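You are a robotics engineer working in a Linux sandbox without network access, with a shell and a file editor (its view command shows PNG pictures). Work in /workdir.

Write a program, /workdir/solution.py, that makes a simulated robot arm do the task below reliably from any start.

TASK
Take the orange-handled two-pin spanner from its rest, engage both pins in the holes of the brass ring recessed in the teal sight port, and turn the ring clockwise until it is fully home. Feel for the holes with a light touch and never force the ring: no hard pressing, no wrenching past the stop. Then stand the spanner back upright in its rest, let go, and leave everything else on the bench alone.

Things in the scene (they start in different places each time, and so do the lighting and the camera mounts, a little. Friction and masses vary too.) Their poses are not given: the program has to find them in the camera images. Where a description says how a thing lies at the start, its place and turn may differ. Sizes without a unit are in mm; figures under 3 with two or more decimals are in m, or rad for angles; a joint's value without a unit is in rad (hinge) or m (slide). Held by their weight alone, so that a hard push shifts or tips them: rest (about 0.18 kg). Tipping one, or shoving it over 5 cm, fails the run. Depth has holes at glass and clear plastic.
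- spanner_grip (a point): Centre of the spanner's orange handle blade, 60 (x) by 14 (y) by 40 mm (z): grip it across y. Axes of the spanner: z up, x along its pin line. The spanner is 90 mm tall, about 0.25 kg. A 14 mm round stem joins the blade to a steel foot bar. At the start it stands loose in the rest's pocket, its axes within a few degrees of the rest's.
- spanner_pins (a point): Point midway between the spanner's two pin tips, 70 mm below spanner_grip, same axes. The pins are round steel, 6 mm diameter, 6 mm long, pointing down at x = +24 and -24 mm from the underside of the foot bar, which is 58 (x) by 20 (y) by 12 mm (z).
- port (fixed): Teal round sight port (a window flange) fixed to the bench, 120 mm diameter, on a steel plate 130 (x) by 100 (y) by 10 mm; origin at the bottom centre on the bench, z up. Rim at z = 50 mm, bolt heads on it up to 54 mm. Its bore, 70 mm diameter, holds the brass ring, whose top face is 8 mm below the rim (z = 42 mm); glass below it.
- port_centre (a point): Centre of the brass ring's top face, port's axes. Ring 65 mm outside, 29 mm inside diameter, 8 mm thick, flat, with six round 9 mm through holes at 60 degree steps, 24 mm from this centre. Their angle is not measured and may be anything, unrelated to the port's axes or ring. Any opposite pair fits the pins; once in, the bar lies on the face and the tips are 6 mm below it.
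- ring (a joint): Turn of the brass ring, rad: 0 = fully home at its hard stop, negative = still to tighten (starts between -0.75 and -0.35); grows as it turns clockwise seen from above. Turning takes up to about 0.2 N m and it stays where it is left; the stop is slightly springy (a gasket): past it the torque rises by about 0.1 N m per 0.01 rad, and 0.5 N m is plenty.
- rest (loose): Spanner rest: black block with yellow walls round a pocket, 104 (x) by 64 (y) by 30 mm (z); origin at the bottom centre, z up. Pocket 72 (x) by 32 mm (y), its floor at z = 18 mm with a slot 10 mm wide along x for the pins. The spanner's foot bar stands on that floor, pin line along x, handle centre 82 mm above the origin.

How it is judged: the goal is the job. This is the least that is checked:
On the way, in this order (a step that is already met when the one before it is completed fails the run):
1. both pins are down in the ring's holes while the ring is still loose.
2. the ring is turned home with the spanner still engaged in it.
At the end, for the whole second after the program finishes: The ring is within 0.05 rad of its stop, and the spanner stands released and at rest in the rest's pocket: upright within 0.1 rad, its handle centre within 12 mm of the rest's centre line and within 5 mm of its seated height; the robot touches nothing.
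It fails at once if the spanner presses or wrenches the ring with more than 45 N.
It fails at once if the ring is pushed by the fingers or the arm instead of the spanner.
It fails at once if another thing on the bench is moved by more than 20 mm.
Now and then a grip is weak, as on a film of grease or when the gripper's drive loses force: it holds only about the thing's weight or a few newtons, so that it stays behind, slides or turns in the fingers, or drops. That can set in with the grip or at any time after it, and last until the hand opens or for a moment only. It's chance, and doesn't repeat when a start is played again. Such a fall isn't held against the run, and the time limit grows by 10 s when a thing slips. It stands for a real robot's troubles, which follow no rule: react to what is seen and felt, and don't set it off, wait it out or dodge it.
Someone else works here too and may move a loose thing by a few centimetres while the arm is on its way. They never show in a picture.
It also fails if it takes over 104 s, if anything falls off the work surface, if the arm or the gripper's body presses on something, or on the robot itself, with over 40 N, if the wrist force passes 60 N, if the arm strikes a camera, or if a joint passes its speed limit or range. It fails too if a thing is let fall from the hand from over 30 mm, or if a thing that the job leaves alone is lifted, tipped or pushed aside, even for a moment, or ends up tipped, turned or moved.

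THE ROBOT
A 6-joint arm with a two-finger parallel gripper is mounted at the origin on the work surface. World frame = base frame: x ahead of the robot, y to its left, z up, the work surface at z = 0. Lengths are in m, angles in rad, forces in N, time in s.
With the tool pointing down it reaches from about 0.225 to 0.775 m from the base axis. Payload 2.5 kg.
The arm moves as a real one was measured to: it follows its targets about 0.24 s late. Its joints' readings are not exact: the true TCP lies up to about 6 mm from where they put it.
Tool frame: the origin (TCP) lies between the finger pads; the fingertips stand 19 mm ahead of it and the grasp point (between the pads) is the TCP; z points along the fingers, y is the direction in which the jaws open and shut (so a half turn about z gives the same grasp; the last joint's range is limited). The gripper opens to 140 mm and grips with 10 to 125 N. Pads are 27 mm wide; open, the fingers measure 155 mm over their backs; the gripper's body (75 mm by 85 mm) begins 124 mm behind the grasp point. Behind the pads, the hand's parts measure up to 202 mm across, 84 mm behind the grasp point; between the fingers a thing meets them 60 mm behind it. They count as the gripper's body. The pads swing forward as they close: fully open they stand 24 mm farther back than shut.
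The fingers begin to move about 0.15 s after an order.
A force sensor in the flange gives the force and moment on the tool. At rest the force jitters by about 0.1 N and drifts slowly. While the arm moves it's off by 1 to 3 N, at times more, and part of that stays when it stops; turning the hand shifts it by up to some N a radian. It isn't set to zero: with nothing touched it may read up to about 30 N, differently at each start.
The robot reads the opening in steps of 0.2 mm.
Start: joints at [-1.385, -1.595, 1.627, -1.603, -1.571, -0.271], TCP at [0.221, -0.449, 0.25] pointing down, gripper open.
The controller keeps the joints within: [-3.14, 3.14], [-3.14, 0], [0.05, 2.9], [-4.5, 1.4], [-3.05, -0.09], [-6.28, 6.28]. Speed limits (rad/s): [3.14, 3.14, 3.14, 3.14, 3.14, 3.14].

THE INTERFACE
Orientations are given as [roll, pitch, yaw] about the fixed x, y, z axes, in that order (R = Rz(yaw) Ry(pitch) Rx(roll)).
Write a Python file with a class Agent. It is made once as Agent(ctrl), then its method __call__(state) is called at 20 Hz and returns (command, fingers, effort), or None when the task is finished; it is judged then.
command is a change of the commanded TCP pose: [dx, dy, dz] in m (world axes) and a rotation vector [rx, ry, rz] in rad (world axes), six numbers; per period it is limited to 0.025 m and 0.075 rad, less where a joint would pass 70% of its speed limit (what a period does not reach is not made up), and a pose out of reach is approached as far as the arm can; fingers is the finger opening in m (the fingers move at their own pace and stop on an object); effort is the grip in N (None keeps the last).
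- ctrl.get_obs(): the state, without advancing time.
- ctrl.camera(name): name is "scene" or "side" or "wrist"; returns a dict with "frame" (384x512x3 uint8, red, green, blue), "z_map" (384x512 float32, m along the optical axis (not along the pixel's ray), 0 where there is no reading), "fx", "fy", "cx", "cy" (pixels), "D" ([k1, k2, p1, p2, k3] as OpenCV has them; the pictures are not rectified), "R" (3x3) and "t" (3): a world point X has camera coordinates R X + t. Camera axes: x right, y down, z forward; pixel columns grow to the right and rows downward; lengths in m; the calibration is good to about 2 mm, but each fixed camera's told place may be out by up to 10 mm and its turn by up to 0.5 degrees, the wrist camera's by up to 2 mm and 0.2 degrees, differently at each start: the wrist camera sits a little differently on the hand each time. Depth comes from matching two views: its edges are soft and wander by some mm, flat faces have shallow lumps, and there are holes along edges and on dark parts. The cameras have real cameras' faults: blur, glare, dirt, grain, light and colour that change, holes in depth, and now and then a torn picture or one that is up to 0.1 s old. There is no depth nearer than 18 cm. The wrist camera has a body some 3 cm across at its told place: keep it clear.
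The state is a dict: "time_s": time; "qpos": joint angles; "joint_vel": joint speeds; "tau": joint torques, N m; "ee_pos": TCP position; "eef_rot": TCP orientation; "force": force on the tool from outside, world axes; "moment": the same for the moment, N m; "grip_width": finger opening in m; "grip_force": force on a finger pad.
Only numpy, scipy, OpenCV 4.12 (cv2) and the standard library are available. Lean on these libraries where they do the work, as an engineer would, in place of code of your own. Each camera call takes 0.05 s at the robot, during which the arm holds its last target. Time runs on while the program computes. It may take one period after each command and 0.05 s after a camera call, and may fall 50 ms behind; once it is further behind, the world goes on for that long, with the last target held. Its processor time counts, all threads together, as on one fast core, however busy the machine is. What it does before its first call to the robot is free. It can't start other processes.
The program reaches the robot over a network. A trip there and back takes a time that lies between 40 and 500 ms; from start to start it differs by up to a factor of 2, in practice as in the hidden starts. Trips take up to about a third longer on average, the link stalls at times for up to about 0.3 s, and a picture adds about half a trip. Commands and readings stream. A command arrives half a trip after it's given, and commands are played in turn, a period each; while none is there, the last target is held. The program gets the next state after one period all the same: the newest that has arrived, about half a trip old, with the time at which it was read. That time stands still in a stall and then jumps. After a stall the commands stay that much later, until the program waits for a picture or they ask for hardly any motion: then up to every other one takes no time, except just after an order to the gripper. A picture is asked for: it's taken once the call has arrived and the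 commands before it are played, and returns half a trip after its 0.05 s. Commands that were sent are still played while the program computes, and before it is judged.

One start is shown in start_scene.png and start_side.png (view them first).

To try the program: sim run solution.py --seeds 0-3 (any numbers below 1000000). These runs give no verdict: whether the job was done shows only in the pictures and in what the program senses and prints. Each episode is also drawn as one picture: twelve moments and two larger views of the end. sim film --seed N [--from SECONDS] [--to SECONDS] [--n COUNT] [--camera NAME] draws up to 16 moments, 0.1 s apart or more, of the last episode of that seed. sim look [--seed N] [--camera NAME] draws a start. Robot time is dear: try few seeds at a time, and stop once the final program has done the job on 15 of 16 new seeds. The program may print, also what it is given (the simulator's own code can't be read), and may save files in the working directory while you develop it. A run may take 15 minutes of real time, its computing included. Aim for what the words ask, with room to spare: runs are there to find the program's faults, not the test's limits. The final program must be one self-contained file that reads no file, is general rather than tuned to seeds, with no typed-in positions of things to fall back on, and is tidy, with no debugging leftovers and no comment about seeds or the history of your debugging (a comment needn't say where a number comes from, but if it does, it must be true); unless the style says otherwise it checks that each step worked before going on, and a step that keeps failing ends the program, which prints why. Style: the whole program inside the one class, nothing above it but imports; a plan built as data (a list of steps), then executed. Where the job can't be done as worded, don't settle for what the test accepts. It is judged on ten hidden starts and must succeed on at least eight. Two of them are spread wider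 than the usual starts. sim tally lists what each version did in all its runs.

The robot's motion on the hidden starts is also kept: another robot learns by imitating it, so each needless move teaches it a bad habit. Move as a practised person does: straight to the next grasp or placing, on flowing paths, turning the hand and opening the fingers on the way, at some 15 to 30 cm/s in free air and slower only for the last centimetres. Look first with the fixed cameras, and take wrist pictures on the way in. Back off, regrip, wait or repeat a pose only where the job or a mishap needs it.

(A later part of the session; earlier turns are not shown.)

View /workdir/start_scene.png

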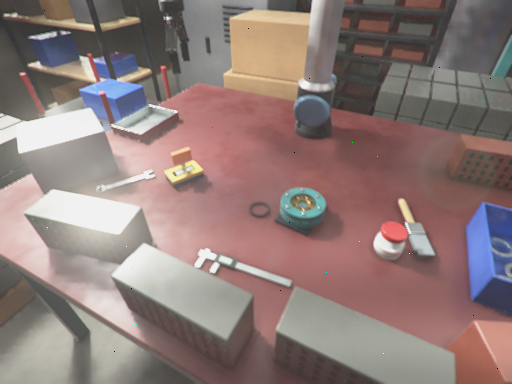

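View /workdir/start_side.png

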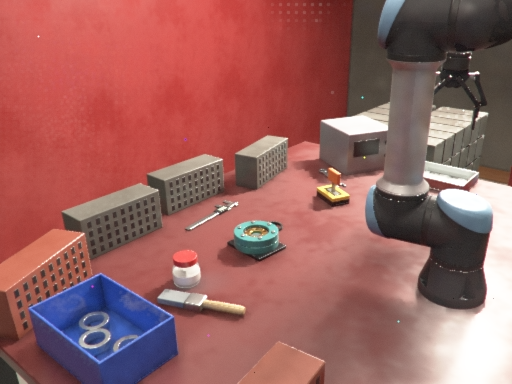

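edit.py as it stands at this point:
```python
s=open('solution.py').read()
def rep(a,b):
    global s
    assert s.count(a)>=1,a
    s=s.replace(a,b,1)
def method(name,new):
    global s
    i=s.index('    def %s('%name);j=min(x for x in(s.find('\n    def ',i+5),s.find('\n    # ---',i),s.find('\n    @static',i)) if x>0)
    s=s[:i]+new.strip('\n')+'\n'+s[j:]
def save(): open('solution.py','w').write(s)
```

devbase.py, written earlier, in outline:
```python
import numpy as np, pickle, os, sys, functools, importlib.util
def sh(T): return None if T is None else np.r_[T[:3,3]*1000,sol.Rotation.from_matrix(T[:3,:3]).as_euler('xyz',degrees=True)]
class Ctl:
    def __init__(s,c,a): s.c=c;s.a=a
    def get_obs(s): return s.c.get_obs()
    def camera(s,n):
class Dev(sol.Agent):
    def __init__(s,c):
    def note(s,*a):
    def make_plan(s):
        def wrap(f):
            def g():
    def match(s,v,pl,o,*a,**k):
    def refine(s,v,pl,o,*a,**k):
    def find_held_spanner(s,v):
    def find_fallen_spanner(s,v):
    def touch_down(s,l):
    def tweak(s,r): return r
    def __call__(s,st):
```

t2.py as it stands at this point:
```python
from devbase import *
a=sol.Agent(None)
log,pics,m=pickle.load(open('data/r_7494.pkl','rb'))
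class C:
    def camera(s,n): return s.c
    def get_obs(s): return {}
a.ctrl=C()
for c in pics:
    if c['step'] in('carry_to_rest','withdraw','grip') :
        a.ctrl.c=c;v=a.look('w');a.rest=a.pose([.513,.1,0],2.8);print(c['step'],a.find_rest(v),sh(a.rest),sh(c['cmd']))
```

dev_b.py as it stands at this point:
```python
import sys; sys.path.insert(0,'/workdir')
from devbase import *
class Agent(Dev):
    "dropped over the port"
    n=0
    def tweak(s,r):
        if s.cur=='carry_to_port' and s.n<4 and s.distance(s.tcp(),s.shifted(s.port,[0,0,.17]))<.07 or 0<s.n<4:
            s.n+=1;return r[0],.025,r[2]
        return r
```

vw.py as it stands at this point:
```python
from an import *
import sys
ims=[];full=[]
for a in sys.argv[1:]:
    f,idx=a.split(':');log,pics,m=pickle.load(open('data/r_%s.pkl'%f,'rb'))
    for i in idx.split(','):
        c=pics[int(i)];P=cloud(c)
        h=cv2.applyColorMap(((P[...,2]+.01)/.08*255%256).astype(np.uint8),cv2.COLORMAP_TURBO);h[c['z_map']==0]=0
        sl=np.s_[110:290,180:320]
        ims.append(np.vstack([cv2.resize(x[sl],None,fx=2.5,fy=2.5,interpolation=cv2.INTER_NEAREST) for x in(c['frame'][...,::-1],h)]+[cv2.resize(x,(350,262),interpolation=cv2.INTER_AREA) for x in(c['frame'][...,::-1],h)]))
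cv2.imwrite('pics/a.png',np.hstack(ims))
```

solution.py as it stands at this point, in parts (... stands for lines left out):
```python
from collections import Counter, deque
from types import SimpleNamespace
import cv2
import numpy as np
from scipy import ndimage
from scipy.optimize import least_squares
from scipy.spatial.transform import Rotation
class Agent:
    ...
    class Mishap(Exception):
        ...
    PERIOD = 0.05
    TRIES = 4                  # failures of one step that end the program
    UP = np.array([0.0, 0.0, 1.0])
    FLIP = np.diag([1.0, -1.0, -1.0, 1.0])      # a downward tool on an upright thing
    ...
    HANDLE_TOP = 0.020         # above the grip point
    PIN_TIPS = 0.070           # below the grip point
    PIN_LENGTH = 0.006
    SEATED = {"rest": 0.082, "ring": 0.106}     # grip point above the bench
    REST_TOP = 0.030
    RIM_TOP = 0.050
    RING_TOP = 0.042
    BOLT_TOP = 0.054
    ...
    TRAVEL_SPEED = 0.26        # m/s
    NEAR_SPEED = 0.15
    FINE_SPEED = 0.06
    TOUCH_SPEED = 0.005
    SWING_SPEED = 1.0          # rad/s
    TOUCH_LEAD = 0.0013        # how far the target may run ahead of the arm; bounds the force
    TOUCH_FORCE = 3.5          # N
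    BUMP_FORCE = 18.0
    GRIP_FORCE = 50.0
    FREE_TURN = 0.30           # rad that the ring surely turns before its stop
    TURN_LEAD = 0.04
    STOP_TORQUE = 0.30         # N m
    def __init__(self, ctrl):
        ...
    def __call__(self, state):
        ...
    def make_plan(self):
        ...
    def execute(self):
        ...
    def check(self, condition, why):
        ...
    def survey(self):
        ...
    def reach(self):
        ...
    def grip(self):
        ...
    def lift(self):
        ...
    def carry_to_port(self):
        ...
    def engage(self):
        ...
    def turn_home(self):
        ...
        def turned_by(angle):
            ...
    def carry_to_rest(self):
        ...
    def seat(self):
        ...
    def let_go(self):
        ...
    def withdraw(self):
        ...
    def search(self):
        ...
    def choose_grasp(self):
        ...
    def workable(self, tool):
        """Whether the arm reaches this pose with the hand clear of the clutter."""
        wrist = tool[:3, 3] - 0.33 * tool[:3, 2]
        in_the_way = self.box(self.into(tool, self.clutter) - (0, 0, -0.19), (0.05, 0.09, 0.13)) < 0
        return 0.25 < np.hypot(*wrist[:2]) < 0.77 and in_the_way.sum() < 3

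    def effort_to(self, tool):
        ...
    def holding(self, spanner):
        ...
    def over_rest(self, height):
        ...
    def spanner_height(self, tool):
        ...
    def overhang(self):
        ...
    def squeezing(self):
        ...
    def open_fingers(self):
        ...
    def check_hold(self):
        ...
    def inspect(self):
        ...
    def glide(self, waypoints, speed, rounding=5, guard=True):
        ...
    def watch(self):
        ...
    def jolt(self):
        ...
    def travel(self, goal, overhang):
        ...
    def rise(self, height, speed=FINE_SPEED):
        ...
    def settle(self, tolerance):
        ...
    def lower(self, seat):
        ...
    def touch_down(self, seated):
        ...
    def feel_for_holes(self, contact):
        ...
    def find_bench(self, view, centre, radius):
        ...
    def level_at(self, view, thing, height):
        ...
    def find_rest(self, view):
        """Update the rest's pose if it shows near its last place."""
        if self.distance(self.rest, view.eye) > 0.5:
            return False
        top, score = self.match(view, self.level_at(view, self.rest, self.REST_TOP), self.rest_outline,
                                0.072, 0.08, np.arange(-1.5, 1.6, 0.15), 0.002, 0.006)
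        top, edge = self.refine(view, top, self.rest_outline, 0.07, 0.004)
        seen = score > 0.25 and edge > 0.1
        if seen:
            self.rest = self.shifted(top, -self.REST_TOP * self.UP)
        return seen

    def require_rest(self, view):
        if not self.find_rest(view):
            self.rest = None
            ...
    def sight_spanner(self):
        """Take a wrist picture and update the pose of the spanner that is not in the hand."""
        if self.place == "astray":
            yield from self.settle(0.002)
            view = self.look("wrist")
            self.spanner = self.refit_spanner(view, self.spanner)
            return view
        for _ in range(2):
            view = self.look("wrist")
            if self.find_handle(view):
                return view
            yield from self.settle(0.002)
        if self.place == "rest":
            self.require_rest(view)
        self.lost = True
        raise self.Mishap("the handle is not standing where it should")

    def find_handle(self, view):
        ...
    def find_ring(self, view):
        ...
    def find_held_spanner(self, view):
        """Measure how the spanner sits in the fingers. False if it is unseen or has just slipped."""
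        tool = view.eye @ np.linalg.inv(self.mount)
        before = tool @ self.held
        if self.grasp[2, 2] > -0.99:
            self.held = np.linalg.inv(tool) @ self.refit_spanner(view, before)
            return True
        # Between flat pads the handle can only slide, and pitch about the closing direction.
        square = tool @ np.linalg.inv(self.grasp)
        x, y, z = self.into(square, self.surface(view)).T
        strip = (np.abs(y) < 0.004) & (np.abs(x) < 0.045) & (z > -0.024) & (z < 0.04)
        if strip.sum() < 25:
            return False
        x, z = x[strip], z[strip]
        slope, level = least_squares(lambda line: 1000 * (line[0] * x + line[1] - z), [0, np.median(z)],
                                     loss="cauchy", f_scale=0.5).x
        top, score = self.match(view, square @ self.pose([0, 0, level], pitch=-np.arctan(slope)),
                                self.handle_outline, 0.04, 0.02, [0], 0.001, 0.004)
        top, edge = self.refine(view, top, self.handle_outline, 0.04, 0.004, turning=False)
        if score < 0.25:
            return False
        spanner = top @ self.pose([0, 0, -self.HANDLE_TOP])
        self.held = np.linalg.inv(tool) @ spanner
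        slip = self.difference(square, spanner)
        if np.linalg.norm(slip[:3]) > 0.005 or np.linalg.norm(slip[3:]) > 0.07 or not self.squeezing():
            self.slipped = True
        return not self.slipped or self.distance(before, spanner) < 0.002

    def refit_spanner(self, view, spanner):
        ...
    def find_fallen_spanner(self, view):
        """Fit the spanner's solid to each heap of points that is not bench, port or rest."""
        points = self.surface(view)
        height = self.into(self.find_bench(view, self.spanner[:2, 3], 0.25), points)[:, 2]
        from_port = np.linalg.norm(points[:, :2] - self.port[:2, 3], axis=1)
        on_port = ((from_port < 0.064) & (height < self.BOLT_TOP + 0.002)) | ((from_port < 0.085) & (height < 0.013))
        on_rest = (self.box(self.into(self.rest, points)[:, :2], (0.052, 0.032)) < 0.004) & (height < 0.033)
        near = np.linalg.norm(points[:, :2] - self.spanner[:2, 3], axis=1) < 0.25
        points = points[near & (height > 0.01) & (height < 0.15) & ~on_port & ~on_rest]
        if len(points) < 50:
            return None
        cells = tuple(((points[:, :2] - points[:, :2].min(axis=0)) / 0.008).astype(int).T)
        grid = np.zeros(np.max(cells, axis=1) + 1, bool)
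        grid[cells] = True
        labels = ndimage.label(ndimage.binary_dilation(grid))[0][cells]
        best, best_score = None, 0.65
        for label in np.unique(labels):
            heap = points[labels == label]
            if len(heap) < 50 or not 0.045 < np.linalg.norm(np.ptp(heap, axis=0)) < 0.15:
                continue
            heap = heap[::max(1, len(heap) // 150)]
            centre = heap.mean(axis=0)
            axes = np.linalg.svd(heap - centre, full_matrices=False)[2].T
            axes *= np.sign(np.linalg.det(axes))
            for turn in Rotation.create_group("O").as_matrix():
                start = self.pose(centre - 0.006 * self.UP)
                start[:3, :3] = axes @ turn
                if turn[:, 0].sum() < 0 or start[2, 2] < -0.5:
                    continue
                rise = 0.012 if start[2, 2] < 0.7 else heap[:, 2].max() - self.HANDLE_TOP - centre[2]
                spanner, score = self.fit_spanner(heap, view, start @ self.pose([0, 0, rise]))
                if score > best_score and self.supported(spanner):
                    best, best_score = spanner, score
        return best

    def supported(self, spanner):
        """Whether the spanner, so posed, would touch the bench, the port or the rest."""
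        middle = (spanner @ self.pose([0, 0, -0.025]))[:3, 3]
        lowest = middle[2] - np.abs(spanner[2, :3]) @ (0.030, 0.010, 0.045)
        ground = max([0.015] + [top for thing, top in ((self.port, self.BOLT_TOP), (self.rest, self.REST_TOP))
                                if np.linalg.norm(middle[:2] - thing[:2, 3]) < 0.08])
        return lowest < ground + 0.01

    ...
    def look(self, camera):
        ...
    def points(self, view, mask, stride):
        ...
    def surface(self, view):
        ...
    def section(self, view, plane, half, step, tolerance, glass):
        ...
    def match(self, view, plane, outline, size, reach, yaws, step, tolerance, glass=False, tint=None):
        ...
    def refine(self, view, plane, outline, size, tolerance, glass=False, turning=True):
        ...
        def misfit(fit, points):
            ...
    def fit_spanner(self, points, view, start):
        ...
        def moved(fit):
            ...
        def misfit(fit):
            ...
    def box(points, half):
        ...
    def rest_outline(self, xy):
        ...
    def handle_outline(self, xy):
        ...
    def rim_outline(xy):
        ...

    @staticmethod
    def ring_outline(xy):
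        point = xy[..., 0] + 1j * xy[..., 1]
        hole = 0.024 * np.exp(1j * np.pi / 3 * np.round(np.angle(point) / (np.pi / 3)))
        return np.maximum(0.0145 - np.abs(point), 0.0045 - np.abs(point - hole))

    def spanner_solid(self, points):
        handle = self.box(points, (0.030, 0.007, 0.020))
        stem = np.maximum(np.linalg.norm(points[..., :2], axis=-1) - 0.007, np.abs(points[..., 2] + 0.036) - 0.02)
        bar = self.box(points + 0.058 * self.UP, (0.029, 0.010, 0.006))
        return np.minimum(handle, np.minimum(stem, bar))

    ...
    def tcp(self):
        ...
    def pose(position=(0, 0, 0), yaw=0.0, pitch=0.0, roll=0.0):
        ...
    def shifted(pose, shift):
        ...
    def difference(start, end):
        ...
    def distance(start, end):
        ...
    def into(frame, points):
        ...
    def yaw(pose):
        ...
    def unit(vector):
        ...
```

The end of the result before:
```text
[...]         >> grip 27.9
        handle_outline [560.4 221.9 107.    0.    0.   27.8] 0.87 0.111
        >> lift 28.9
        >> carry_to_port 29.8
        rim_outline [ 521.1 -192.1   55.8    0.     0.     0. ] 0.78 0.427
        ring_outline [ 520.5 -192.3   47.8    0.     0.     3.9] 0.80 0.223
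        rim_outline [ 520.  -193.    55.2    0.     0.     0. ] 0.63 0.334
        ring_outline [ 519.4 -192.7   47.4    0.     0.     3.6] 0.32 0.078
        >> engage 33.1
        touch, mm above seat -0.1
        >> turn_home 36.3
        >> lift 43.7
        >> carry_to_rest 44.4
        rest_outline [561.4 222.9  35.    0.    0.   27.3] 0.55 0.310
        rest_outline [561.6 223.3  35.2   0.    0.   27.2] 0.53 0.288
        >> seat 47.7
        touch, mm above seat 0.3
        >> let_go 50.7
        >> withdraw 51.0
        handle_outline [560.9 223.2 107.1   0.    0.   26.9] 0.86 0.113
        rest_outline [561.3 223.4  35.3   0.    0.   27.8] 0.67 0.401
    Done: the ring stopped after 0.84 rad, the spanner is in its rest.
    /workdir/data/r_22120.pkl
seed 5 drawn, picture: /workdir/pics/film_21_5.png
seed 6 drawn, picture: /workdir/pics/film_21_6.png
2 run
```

```bash
cd /workdir; python3 -c "
import pickle
for i,c in enumerate(pickle.load(open('data/r_22118.pkl','rb'))[1]): print(i,c['step'],end='; ')"; python3 vw.py 22118:6,7,8,9,10
```

View /workdir/pics/a.png

View /workdir/pics/film_21_5.png

```text
0 survey; 1 survey; 2 reach; 3 grip; 4 lift; 5 carry_to_port; 6 carry_to_port; 7 carry_to_port; 8 search; 9 reach; 10 lift; 11 carry_to_rest; 12 carry_to_rest; 13 survey; 14 lift; 15 carry_to_rest; 16 carry_to_rest; 17 survey; 18 lift; 19 carry_to_rest; 20 carry_to_rest; 21 survey; 22 lift; 23 carry_to_rest; 24 carry_to_rest;
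```

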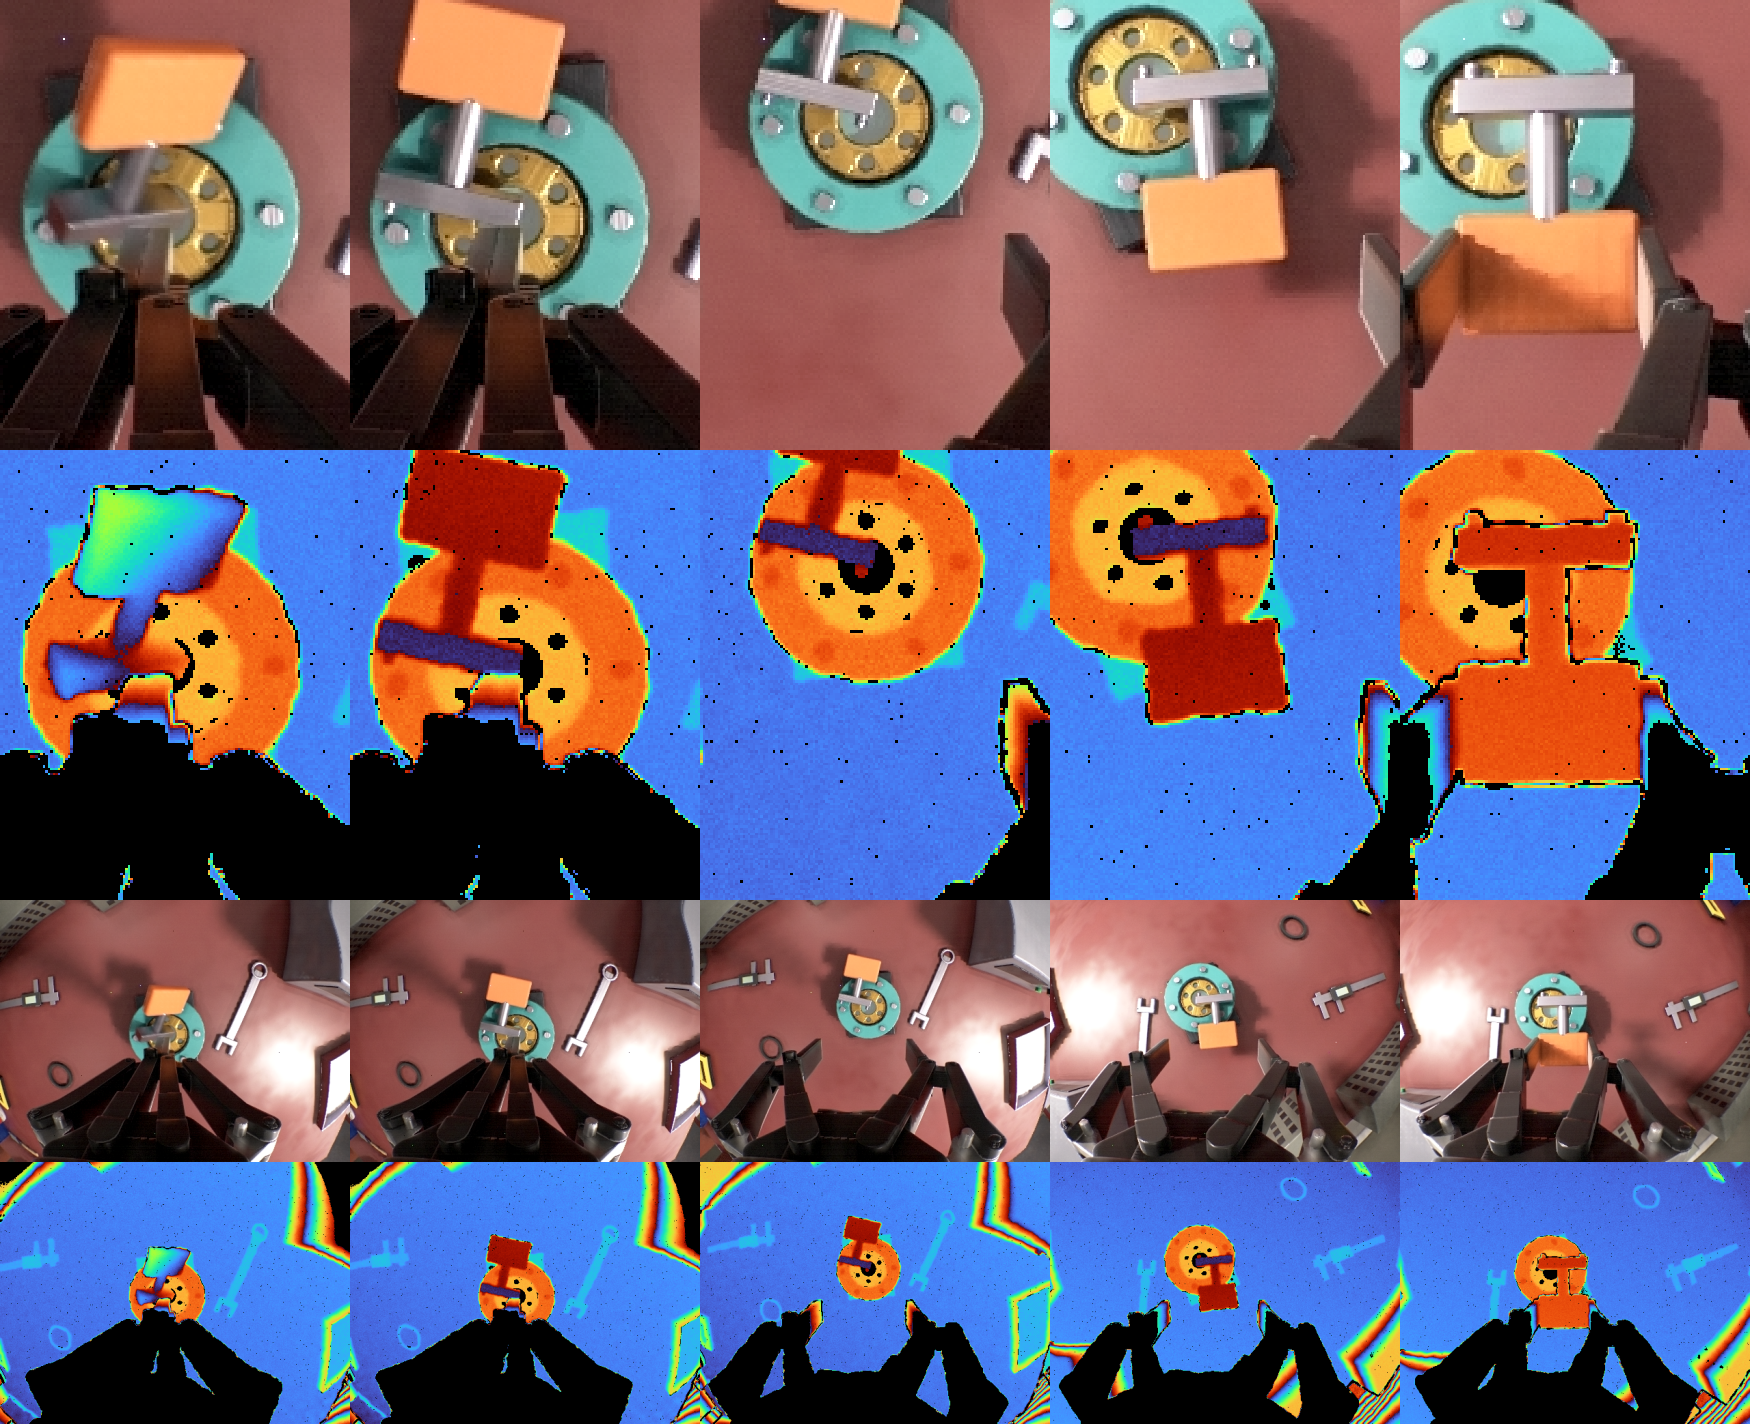

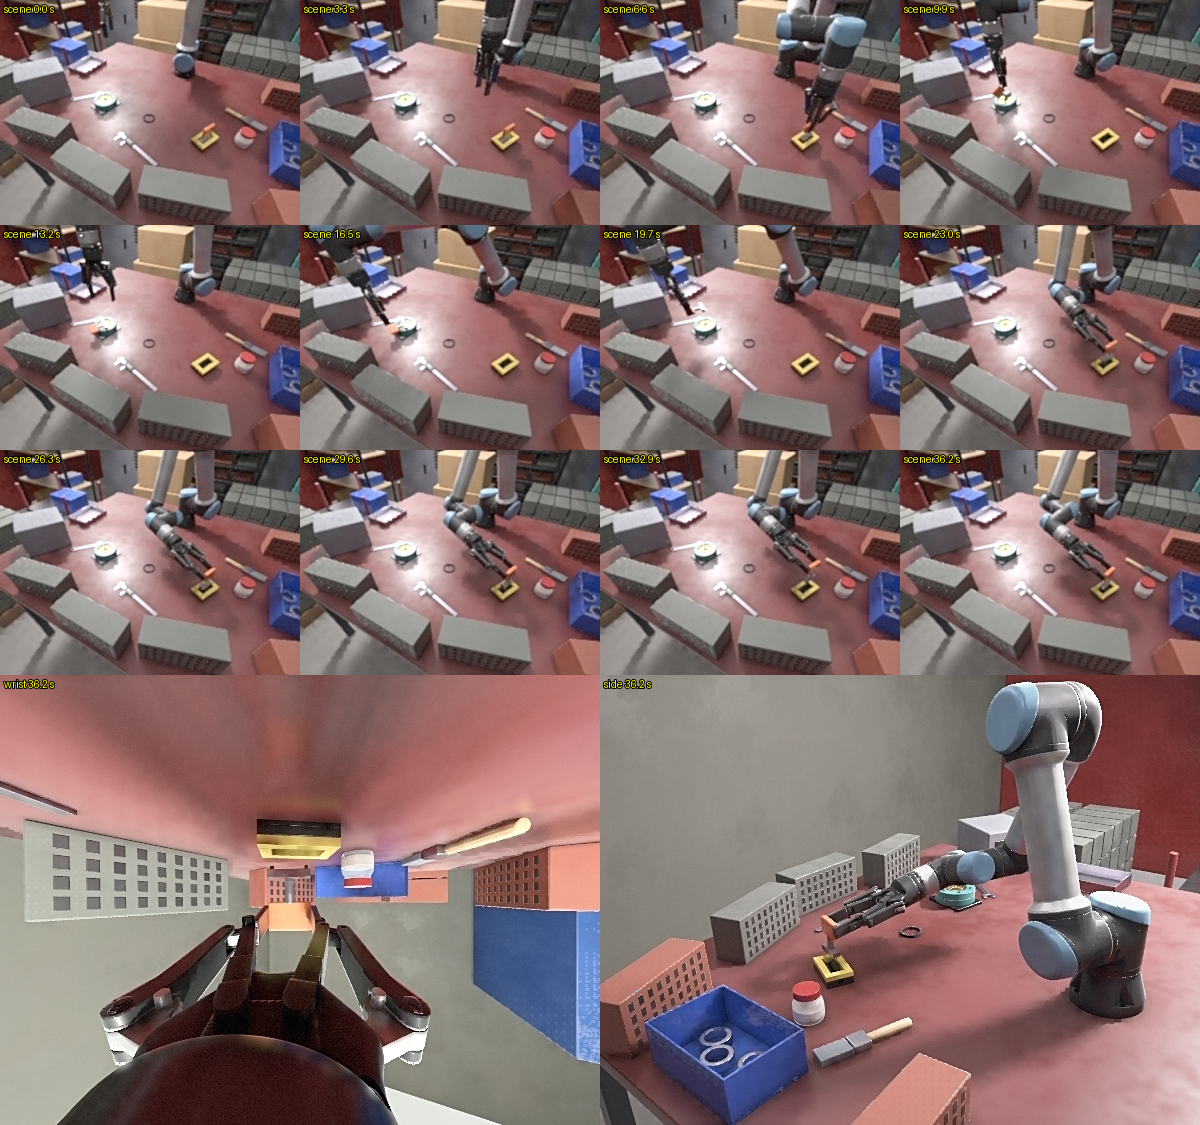

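```bash
cd /workdir; python3 - <<'E'
from edit import *
import edit
rep('''            self.rest = self.shifted(top, -self.REST_TOP * self.UP)
        return seen
''','''            self.rest = self.shifted(top, -self.REST_TOP * self.UP)
        if view.eye[2, 2] > -0.9:               # from a leaning hand the walls show better than the top
            rest, share = self.refit(view, self.rest, self.rest_solid)
            self.rest, seen = self.pose(rest[:3, 3], self.yaw(rest)), share > 0.6
        return seen
''')
rep("self.refit_spanner(view, self.spanner)","self.refit(view, self.spanner, self.spanner_solid)[0]")
rep("self.refit_spanner(view, before)","self.refit(view, before, self.spanner_solid)[0]")
method('refit_spanner','''
    def refit(self, view, thing, solid):
        """Improve a rough pose from the points close to it. Returns it and the share that fit."""
        points = self.surface(view)
        points = points[self.into(self.find_bench(view, thing[:2, 3], 0.3), points)[:, 2] > 0.008]
        share = 0.0
        for margin in (0.008, 0.003):
            near = points[solid(self.into(thing, points)) < margin]
            if len(near) > 50:
                thing, share = self.fit_solid(near[::max(1, len(near) // 300)], view, thing, solid)
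        return thing, share
''')
method('fit_spanner','''
    def fit_solid(self, points, view, start, solid):
        """Fit a solid's near side to surface points. Returns its pose and the share that fit."""
        local = self.into(start, points)
        towards = self.into(start, view.eye[:3, 3]) - local
        both = np.stack([local, local + 0.004 * towards / np.linalg.norm(towards, axis=1)[:, None]])

        def moved(fit):
            return self.pose(fit[:3] / 1000, *fit[3:] / 50)

        def misfit(fit):
            on_surface, in_front = 1000 * solid(self.into(moved(fit), both))
            return np.r_[on_surface, np.minimum(in_front, 0), 0.02 * fit]

        fit = least_squares(misfit, np.zeros(6), loss="soft_l1", f_scale=0.7, ftol=1e-3, max_nfev=25).x
        gaps = np.abs(misfit(fit)[:-6]).reshape(2, -1).max(axis=0)
        return start @ moved(fit), np.mean(gaps < 1.2)
''')
rep('''                spanner, score = self.fit_spanner(heap, view, start @ self.pose([0, 0, rise]))
''','''                spanner, share = self.fit_solid(heap, view, start @ self.pose([0, 0, rise]), self.spanner_solid)
                score = share - self.seen_through(view, spanner)
''')
rep('''    def supported(self''','''    def seen_through(self, view, spanner):
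        """The share of the spanner, so posed, that stands where the picture shows empty space."""
        core = [(x, 0, z) for x in np.linspace(-0.024, 0.024, 5) for z in (0.015, 0, -0.015, -0.058)]
        core = self.into(np.linalg.inv(spanner) @ view.eye, np.array(core))
        pixels = cv2.projectPoints(core, np.zeros(3), np.zeros(3), view.K, view.D)[0][:, 0]
        return np.mean(ndimage.map_coordinates(view.depth, pixels.T[::-1], order=0) > core[:, 2] + 0.002)

    def supported(self''')
rep('''    def spanner_solid(self''','''    def rest_solid(self, points):
        block = self.box(points - 0.015 * self.UP, (0.052, 0.032, 0.015))
        pocket = self.box(points - 0.038 * self.UP, (0.036, 0.016, 0.020))
        return np.maximum(block, -pocket)

    def spanner_solid(self''')
rep("(0, 0, -0.19), (0.05, 0.09, 0.13))","(0.02, 0, -0.19), (0.07, 0.09, 0.13))")
save()
E
cat > t2.py <<'E'
from devbase import *
a=sol.Agent(None)
class C:
    def camera(s,n): return s.c
    def get_obs(s): return {}
a.ctrl=C()
for f,r in(('7494',a.pose([.513,.1,0.004],2.8)),('22118',a.pose([.5357,.2856,0.0025],2.7)),('22120',a.pose([.558,.225,0.005],.48))):
  log,pics,m=pickle.load(open('data/r_%s.pkl'%f,'rb'));a.rest=r
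  for c in pics:
    if c['step'] in('carry_to_rest',) :
        a.ctrl.c=c;v=a.look('w');print(f,a.find_rest(v),sh(a.rest),a.refit(v,a.rest,a.rest_solid)[1],sh(c['cmd']))
E
python3 t2.py; sim run dev_b.py --seeds 5 | grep -v '  held'
```

```text
7494 True [513.3 100.6   5.2   0.    0.  161.5] 0.9427083333333334 [ 518.6  112.4  160.2 -178.5   45.3   70.5]
7494 True [513.3 101.8   4.7   0.    0.  161.3] 0.964769647696477 [ 520.   118.1  118.1 -178.4   46.1   72.5]
7494 True [514.9 101.2   4.8   0.    0.  161.2] 0.9636363636363636 [ 521.3  123.9  117.5 -178.6   46.2   72.8]
7494 True [514.3  97.    4.5   0.    0.  160.7] 0.9859894921190894 [514.8 107.4 160.9 180.   -1.2 160.9]
7494 True [514.3  97.7   4.5   0.    0.  160.2] 0.9942748091603053 [ 512.9   98.2  117.7 -180.    -0.8  161. ]
22118 True [536.1 282.8  -0.3   0.    0.  154.2] 0.990909090909091 [ 532.   272.2  171.9 -175.5   77.9 -117.3]
22118 True [536.2 283.1  -0.2   0.    0.  154.3] 0.9966887417218543 [ 526.4  268.3  114.2  173.5   78.2 -122.9]
22118 True [535.9 283.2  -0.    0.    0.  154.3] 0.9972451790633609 [ 511.5  280.7  158.   174.2   78.3 -127.6]
22118 True [534.4 284.3  -0.1   0.    0.  154.4] 1.0 [ 532.1  267.2  115.9 -174.1   78.1 -107.1]
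22118 True [534.  284.2  -0.1   0.    0.  154.3] 0.9946524064171123 [ 531.   269.3  157.5 -179.2   78.4 -121.1]
22118 True [533.7 284.8  -0.    0.    0.  154.3] 1.0 [ 529.4  270.1  123.3 -177.7   78.  -108.5]
22118 True [534.3 284.   -0.    0.    0.  154.2] 1.0 [ 515.1  280.8  157.7  177.5   78.3 -124.4]
22118 True [534.4 284.3  -0.2   0.    0.  154.4] 1.0 [ 536.2  265.4  121.  -177.9   77.9 -106.3]
22120 True [561.1 223.1   4.    0.    0.   27.4] 0.8903654485049833 [570.7 214.2 162.1 179.3  41.4 -67.7]
22120 True [560.5 223.1   3.6   0.    0.   27.4] 0.931129476584022 [566.8 207.9 118.8 179.5  41.8 -63.8]
22120 True [561.5 222.9   5.    0.    0.   27.3] 0.981042654028436 [ 567.3  226.8  159.6 -180.    -0.7 -152. ]
22120 True [561.6 223.4   5.2   0.    0.   27.2] 0.9923224568138196 [ 560.8  223.5  117.9 -180.    -0.9 -152.7]
seed 5: ran (22.31 s, 1.7 s of it while the program computed)
  peaks (forces smoothed over 0.04 s; joint_speed as a share of its limit): {'wrist_N': 3.92, 'joint_speed': 0.32}
  printed:
        >> survey 0.0
        rest_outline [540.1 280.1  34.2   0.3  -0.1 149. ] 0.46
        rim_outline [ 560.2 -247.8   56.    -0.2    0.2    0. ] 0.46
        >> reach 0.4
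        handle_outline [538.2 283.7 104.1   0.    0.  154. ] 0.84 0.107
        >> grip 5.1
        handle_outline [538.6 284.3 104.2   0.    0.  153.8] 0.89 0.089
        >> lift 6.1
        >> carry_to_port 6.9
        rim_outline [ 552.9 -250.2   52.7    0.     0.     0. ] 0.77 0.404
        ring_outline [ 553.1 -250.6   44.6    0.     0.    43.5] 0.82 0.231
    10.7 s, carry_to_port: the spanner left the fingers
        >> search 10.7
        fallen None
    12.1 s, search: the spanner is not in sight
        >> search 12.1
        fallen None
    14.8 s, search: the spanner is not in sight
        >> search 14.8
        fallen None
    17.8 s, search: the spanner is not in sight
        >> search 17.8
        fallen None
    20.6 s, search: the spanner is not in sight
    Giving up: search failed 4 times.
    /workdir/data/r_25503.pkl
seed 5 drawn, picture: /workdir/pics/film_22_5.png
1 run
```

```bash
cd /workdir; python3 vw.py 25503:7,8,9,10,11
cat > t3.py <<'E'
from devbase import *
class A(sol.Agent):
    def fit_solid(s,*a):
        r=super().fit_solid(*a);s.all.append((round(r[1],2),s.seen_through(a[1],r[0]),s.supported(r[0]),len(a[0]),sh(r[0])));return r
a=A(None)
class C:
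    def camera(s,n): return s.c
    def get_obs(s): return {}
a.ctrl=C()
for f,port,rest in(('25503',(.553,-.25),(.535,.285)),('9925',(.553,-.25),(.535,.285)),('7494',(.539,-.251),(.513,.1)),('22118',(.553,-.25),(.535,.285)),('22120',(.5165,-.191),(.558,.225)),('20657',(.404,.341),(.575,-.131))):
  log,pics,m=pickle.load(open('data/r_%s.pkl'%f,'rb'))
  for c in pics:
    if c['step']=='search':
        a.ctrl.c=c;v=a.look('w');a.port=a.pose([*port,0]);a.rest=a.pose([*rest,0],2.75);a.all=[];a.find_rest(v);a.spanner=c['cmd']
        print(f,sh(a.find_fallen_spanner(v)));[print('    ',*x) for x in sorted(a.all,key=lambda x:x[1]-x[0])[:3]]
E
python3 t3.py
```

View /workdir/pics/a.png

```text
25503 None
     0.49 0.45 True 189 [ 590.1 -275.1   99.2  -46.8  -40.  -166.9]
     0.52 0.55 True 189 [ 589.8 -273.7  101.2  -49.8  -34.2 -161.2]
     0.32 0.55 True 189 [ 566.9 -271.5   89.3  -13.4  -27.5  -43.2]
25503 None
     0.57 0.0 False 299 [ 607.9 -502.4  130.7    0.4   17.4  151.9]
     0.57 0.0 False 299 [ 605.4 -501.   116.7    0.4  -82.2  150.9]
     0.55 0.0 False 299 [ 603.6 -500.1  116.3 -178.8  -84.7  150.3]
25503 None
     0.88 0.0 False 127 [ 816.1 -228.   117.2   87.9    3.9   99.3]
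     0.59 0.0 False 127 [ 807.4 -210.5  103.     3.7   -1.4   24.5]
     0.58 0.0 False 127 [ 808.1 -209.5  103.2    5.    -0.9   28.4]
25503 None
     0.63 0.0 False 213 [ 806.9 -240.9  103.2    0.9    0.7  -79.9]
     0.62 0.0 False 213 [ 806.9 -241.   103.3   -1.    -0.4  100.2]
     0.47 0.0 False 213 [ 806.3 -237.6   93.6  172.4  -83.1  106.9]
9925 [537.3 283.1  84.4  -2.2   0.2 152.2]
     0.99 0.0 True 117 [537.3 283.1  84.4  -2.2   0.2 152.2]
     0.99 0.0 True 117 [538.  284.5  84.5  -1.2   0.4 159.8]
     0.92 0.05 False 251 [453.4 434.8  64.8  90.5   0.1 -80.6]
9925 [537.4 287.2  84.5  -2.1   0.8 157.7]
     1.0 0.0 True 116 [537.4 287.2  84.5  -2.1   0.8 157.7]
     1.0 0.0 True 116 [537.7 287.   84.5   2.4  -0.4 -30.7]
     0.99 0.1 False 140 [444.2 435.5  64.9  89.9   0.1 -90. ]
7494 [ 445.2 -154.3   12.8  -92.2    0.4  152.2]
     0.96 0.0 True 160 [ 445.2 -154.3   12.8  -92.2    0.4  152.2]
     0.96 0.0 True 160 [ 445.2 -154.3   12.8  -92.2    0.4  152.2]
     0.23 0.0 True 160 [ 459.3 -138.3    0.8    2.     2.7 -118.5]
22118 [ 621.4 -264.    59.4   93.     0.3   55.1]
     0.99 0.0 True 163 [ 621.4 -264.    59.4   93.     0.3   55.1]
     0.99 0.0 True 163 [ 622.9 -262.5   59.4   93.     0.1   58.3]
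     0.32 0.0 True 163 [ 615.  -254.3   47.1    4.6    0.    62.4]
22120 [ 512.5 -132.    64.6  -83.     0.2   -1.3]
     0.99 0.0 True 165 [ 512.5 -132.    64.6  -83.     0.2   -1.3]
     0.99 0.0 True 165 [ 513.  -131.9   64.6   83.    -0.3  178.1]
     0.3 0.0 True 165 [ 512.  -137.5   51.     5.1    0.2   -1. ]
20657 [ 576.9 -131.1   86.4    6.3   -0.4   -9.6]
     0.98 0.0 True 115 [ 576.9 -131.1   86.4    6.3   -0.4   -9.6]
     0.97 0.0 True 115 [ 577.  -130.1   86.4    2.4   -0.4   -8.1]
     0.97 0.75 False 115 [ 578.5 -118.9   99.9  -87.6   -0.4   -8.1]
```

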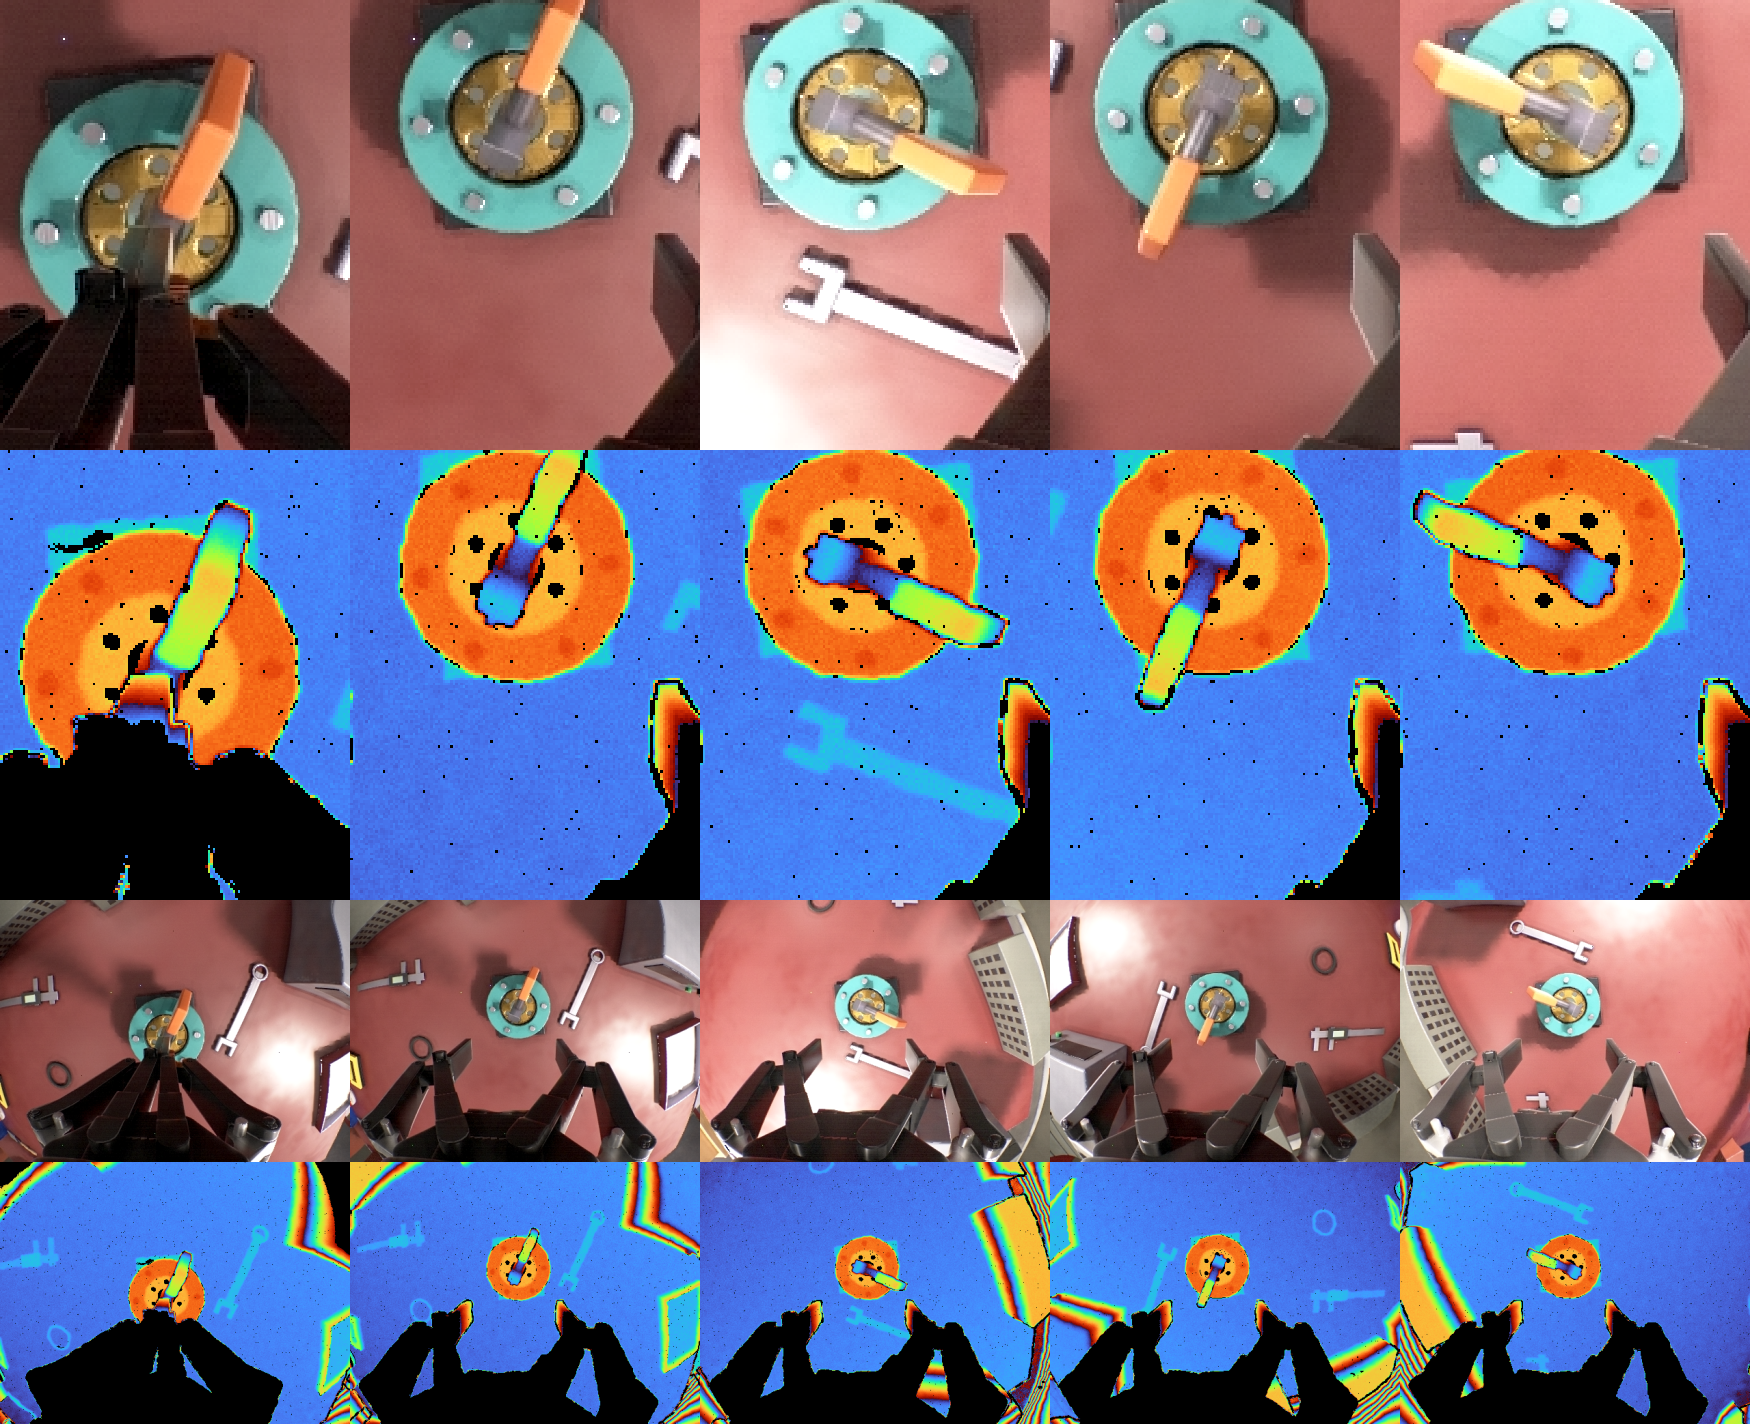

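```bash
cd /workdir; python3 - <<'E'
from edit import *
import edit
i=edit.s.index("            centre = heap.mean(axis=0)");j=edit.s.index("                score = share - self.seen_through")
edit.s=edit.s[:i]+'''            for start in self.guess_spanner(heap):
                spanner, share = self.fit_solid(heap, view, start, self.spanner_solid)
'''+edit.s[j:]
rep("ndimage.binary_dilation(grid))","ndimage.binary_dilation(grid, iterations=2))")
rep('''    def seen_through(''','''    def guess_spanner(self, heap):
        """Of many attitudes, each hung under the heap's top, the few that suit it best."""
        angles = np.radians(np.mgrid[0:360:15, 0:106:15, 0:180:30].reshape(3, -1).T)
        turns = Rotation.from_euler("ZYZ", angles).as_matrix()
        corners = [(x, y, z) for x in (-0.029, 0.029) for y in (-0.007, 0.007) for z in (0.02, -0.064)]
        corners = np.array(corners) @ turns.transpose(0, 2, 1)
        places = (heap.max(axis=0) + heap.min(axis=0) - corners.max(axis=1) - corners.min(axis=1)) / 2
        places[:, 2] = heap[:, 2].max() - corners[..., 2].max(axis=1)
        gaps = np.abs(self.spanner_solid((heap[::2] - places[:, None]) @ turns)).mean(axis=1)
        starts = np.tile(np.eye(4), (len(turns), 1, 1))
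        starts[:, :3, :3], starts[:, :3, 3] = turns, places
        return starts[np.argsort(gaps)[:10]]

    def seen_through(''')
save()
E
time python3 t3.py
```

```text
25503 [ 588.6 -281.7   88.    -8.6   64.8  -50.8]
     0.99 0.0 True 189 [ 588.6 -281.7   88.    -8.6   64.8  -50.8]
     0.99 0.0 True 189 [ 588.6 -281.7   88.    -8.6   64.8  -50.8]
     0.98 0.0 True 189 [ 588.3 -282.    88.     8.    65.   -32.7]
25503 [ 588.8 -279.3   88.    -3.8   64.5  -40.4]
     0.96 0.0 True 164 [ 588.8 -279.3   88.    -3.8   64.5  -40.4]
     0.58 0.0 False 299 [ 605.6 -501.2  129.6   -0.6   -1.6  -28.6]
     0.58 0.0 False 299 [ 605.6 -501.3  129.4   -0.8   -1.4  -28.7]
25503 [ 586.3 -283.    87.8    8.5   64.3  -31. ]
     0.98 0.0 True 151 [ 586.3 -283.    87.8    8.5   64.3  -31. ]
     0.59 0.05 False 127 [ 810.9 -208.9  103.1    3.7   -1.4   24.5]
     0.59 0.05 False 127 [ 810.9 -208.9  103.1    3.7   -1.4   24.5]
25503 [ 589.5 -282.9   88.9   -6.5   63.8  -47. ]
     0.98 0.0 True 172 [ 589.5 -282.9   88.9   -6.5   63.8  -47. ]
     0.98 0.0 True 172 [ 589.4 -282.9   88.9   -6.5   63.8  -47. ]
     0.98 0.0 True 172 [ 589.2 -283.2   88.9    8.4  -63.7  130.2]
9925 [538.1 284.6  84.5   0.6  -0.4 -19.2]
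     0.99 0.0 True 117 [538.1 284.6  84.5   0.6  -0.4 -19.2]
     0.99 0.0 True 117 [538.1 284.6  84.5   0.6  -0.4 -19.2]
     0.99 0.0 True 117 [538.1 284.6  84.5  -0.6   0.4 160.8]
9925 [537.4 287.2  84.5   2.1  -0.8 -22.3]
     1.0 0.0 True 116 [537.4 287.2  84.5   2.1  -0.8 -22.3]
     1.0 0.0 True 116 [537.4 287.2  84.5  -2.1   0.8 157.7]
     1.0 0.0 True 116 [537.4 287.2  84.5   2.1  -0.8 -22.3]
7494 [ 443.6 -157.8   12.7   92.3   -0.5  -26.9]
     0.98 0.0 True 160 [ 443.6 -157.8   12.7   92.3   -0.5  -26.9]
     0.98 0.0 True 160 [ 443.6 -157.6   12.7   92.3   -0.5  -27.2]
     0.98 0.0 True 160 [ 443.6 -157.7   12.7   92.3   -0.5  -27.2]
22118 [ 622.9 -262.5   59.4   93.     0.1   58.3]
     0.99 0.0 True 163 [ 622.9 -262.5   59.4   93.     0.1   58.3]
     0.99 0.0 True 163 [ 622.9 -262.5   59.4   93.     0.1   58.4]
     0.99 0.05 True 163 [ 621.2 -264.    59.5   93.     0.3   54.9]
22120 [ 513.  -131.9   64.6   83.    -0.3  178.1]
     0.99 0.0 True 165 [ 513.  -131.9   64.6   83.    -0.3  178.1]
     0.99 0.0 True 165 [ 508.6 -129.4   64.9   83.1    0.6 -175.7]
     0.99 0.0 True 165 [ 513.  -131.9   64.6   83.    -0.3  178.1]
20657 [ 576.7 -129.9   86.4    1.9    0.   -16.2]
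     0.98 0.0 True 115 [ 576.7 -129.9   86.4    1.9    0.   -16.2]
     0.98 0.0 True 115 [ 576.7 -129.9   86.4   -1.9   -0.   163.8]
     0.98 0.0 True 115 [ 576.7 -129.9   86.4   -1.9   -0.   163.8]

real	0m13.026s
user	0m11.837s
sys	0m0.520s
```

```bash
cd /workdir; cat > dev_c.py <<'E'
import sys; sys.path.insert(0,'/workdir')
from devbase import *
class Agent(Dev):
    "slides in the fingers during both lifts"
    def __init__(s,c): super().__init__(c); s.k={}
    def tweak(s,r):
        key=(s.cur,s.home);n=s.k[key]=s.k.get(key,0)+1
        if s.cur=='lift' and 4<=n<=5: return r[0],.0155,r[2]
        return r
E
sim run dev_b.py --seeds 5 | grep -v '  held'; sim run dev_c.py --seeds 9
```

```text
seed 5: stopped at 50.14 s: the force at the wrist passed 60 N (50.14 s, 0.68 s of it while the program computed)
  peaks (forces smoothed over 0.04 s; joint_speed as a share of its limit): {'wrist_N': 61.8, 'joint_speed': 0.67}
  printed:
        >> survey 0.0
        rest_outline [540.1 280.1  34.2   0.3  -0.1 149. ] 0.46
        rim_outline [ 560.2 -247.8   56.    -0.2    0.2    0. ] 0.46
        >> reach 0.4
        handle_outline [538.2 283.7 104.1   0.    0.  154. ] 0.84 0.107
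        >> grip 5.1
        handle_outline [538.6 284.3 104.2   0.    0.  153.8] 0.89 0.089
        >> lift 6.1
        >> carry_to_port 6.9
        rim_outline [ 552.9 -250.2   52.7    0.     0.    -0. ] 0.77 0.404
        ring_outline [ 553.2 -250.6   44.6    0.     0.    43.5] 0.82 0.230
    10.7 s, carry_to_port: the spanner left the fingers
        >> search 10.7
        fallen [ 619.8 -257.    60.3   91.5   -1.6   73. ]
        >> reach 12.1
        >> grip 18.2
        >> lift 18.8
        >> carry_to_rest 19.8
        rest_outline [533.8 280.9  29.5   0.    0.  154.1] 0.59 0.326
        rest_outline [526.8 267.4  30.    0.    0.  154.2] 0.48 0.000
        >> seat 23.7
        touch, mm above seat 0.7
        >> let_go 27.3
        >> reach 28.3
        handle_outline [532.6 281.2 103.8   0.    0.  154.7] 0.90 0.096
        >> grip 32.1
        handle_outline [532.3 282.4 104.4   0.    0.  154.4] 0.84 0.105
        >> lift 33.1
        >> carry_to_port 33.9
        rim_outline [ 551.5 -251.2   52.5    0.     0.    -0. ] 0.62 0.330
        ring_outline [ 550.4 -251.5   44.6    0.     0.    43.7] 0.52 0.116
        rim_outline [ 551.  -252.    52.3    0.     0.    -0. ] 0.63 0.331
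        ring_outline [ 550.6 -251.7   44.6    0.     0.    43.6] 0.31 0.072
        >> engage 37.6
        touch, mm above seat 5.9
        touch, mm above seat 5.2
seed 5 drawn, picture: /workdir/pics/film_23_5.png
1 run
seed 9: ran (35.42 s, 0.3 s of it while the program computed)
  peaks (forces smoothed over 0.04 s; joint_speed as a share of its limit): {'wrist_N': 9.57, 'joint_speed': 0.3}
  printed:
        >> survey 0.0
        rest_outline [475.9  67.8  28.1   0.2  -0.3  22.9] 0.57
        rim_outline [ 475.8 -188.3   46.5    0.3   -0.2    0. ] 0.61
        >> reach 0.4
        handle_outline [478.7  63.  104.    0.    0.   21.8] 0.89 0.113
        >> grip 3.9
        handle_outline [479.1  63.5 104.6   0.    0.   20.9] 0.94 0.086
        >> lift 4.8
        held [  0.    0.4 -21.4  -0.   -0.3  -0. ] True False 0.53
        held [ -0.4   0.6 -21.4   0.   -0.1   0. ] True True 0.54
        touch, mm above seat 0.2
    9.2 s, lift: the spanner slides in the fingers
        >> let_go 9.2
        >> reach 9.5
        >> grip 9.5
        handle_outline [479.   63.9 104.5   0.    0.   20.9] 0.94 0.104
        >> lift 11.0
        held [-0.2  0.2 -0.1  0.  -0.1  0. ] False True 0.56
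        >> carry_to_port 11.8
        held [-0.3  0.3 -0.1 -0.   0.   0. ] False True 0.56
        rim_outline [ 476.  -194.    52.9    0.     0.    -0. ] 0.60 0.304
        ring_outline [ 477.2 -194.7   44.7    0.     0.    -0.1] 0.72 0.208
        held [ 0.3  0.3 -0.1  0.  -0.2 -0. ] False True 0.55
        rim_outline [ 476.2 -195.6   52.7    0.     0.     0. ] 0.61 0.348
        ring_outline [ 476.7 -195.3   44.9    0.     0.    -0.2] 0.29 0.068
        >> engage 14.6
        touch, mm above seat 0.1
        held [-0.   0.4 -0.   0.  -0.1  0. ] False True 0.55
        >> turn_home 17.6
        >> lift 20.9
        held [  0.7   0.1 -20.8  -0.    0.1  -0. ] True False 0.53
        held [  0.3  -0.  -20.9   0.   -0.3  -0. ] True True 0.52
        touch, mm above seat -0.6
    25.1 s, lift: the spanner slides in the fingers
        >> let_go 25.1
        >> reach 25.4
        >> grip 25.4
        handle_outline [ 476.4 -194.6  128.6    0.     0.    38. ] 0.88 0.091
        >> lift 26.9
        held [-0.6  0.4 -0.1 -0.   0.2 -0. ] False True 0.56
        >> carry_to_rest 27.6
        held [-0.5  0.1 -0.1  0.   0.3  0. ] False True 0.55
        rest_outline [478.7  63.1  31.9   0.    0.   24.6] 0.67 0.386
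        held [-0.2  0.3 -0.1 -0.   0.  -0. ] False True 0.56
        rest_outline [479.4  63.6  32.6   0.    0.   24.4] 0.55 0.293
        >> seat 30.0
        touch, mm above seat 0.2
        >> let_go 32.9
        >> withdraw 33.2
        handle_outline [478.7  63.6 104.3   0.    0.   24. ] 0.91 0.113
        rest_outline [479.6  63.2  32.2   0.    0.   24.5] 0.71 0.404
    Done: the ring stopped after 0.45 rad, the spanner is in its rest.
    /workdir/data/r_27814.pkl
seed 9 drawn, picture: /workdir/pics/film_24_9.png
1 run
```

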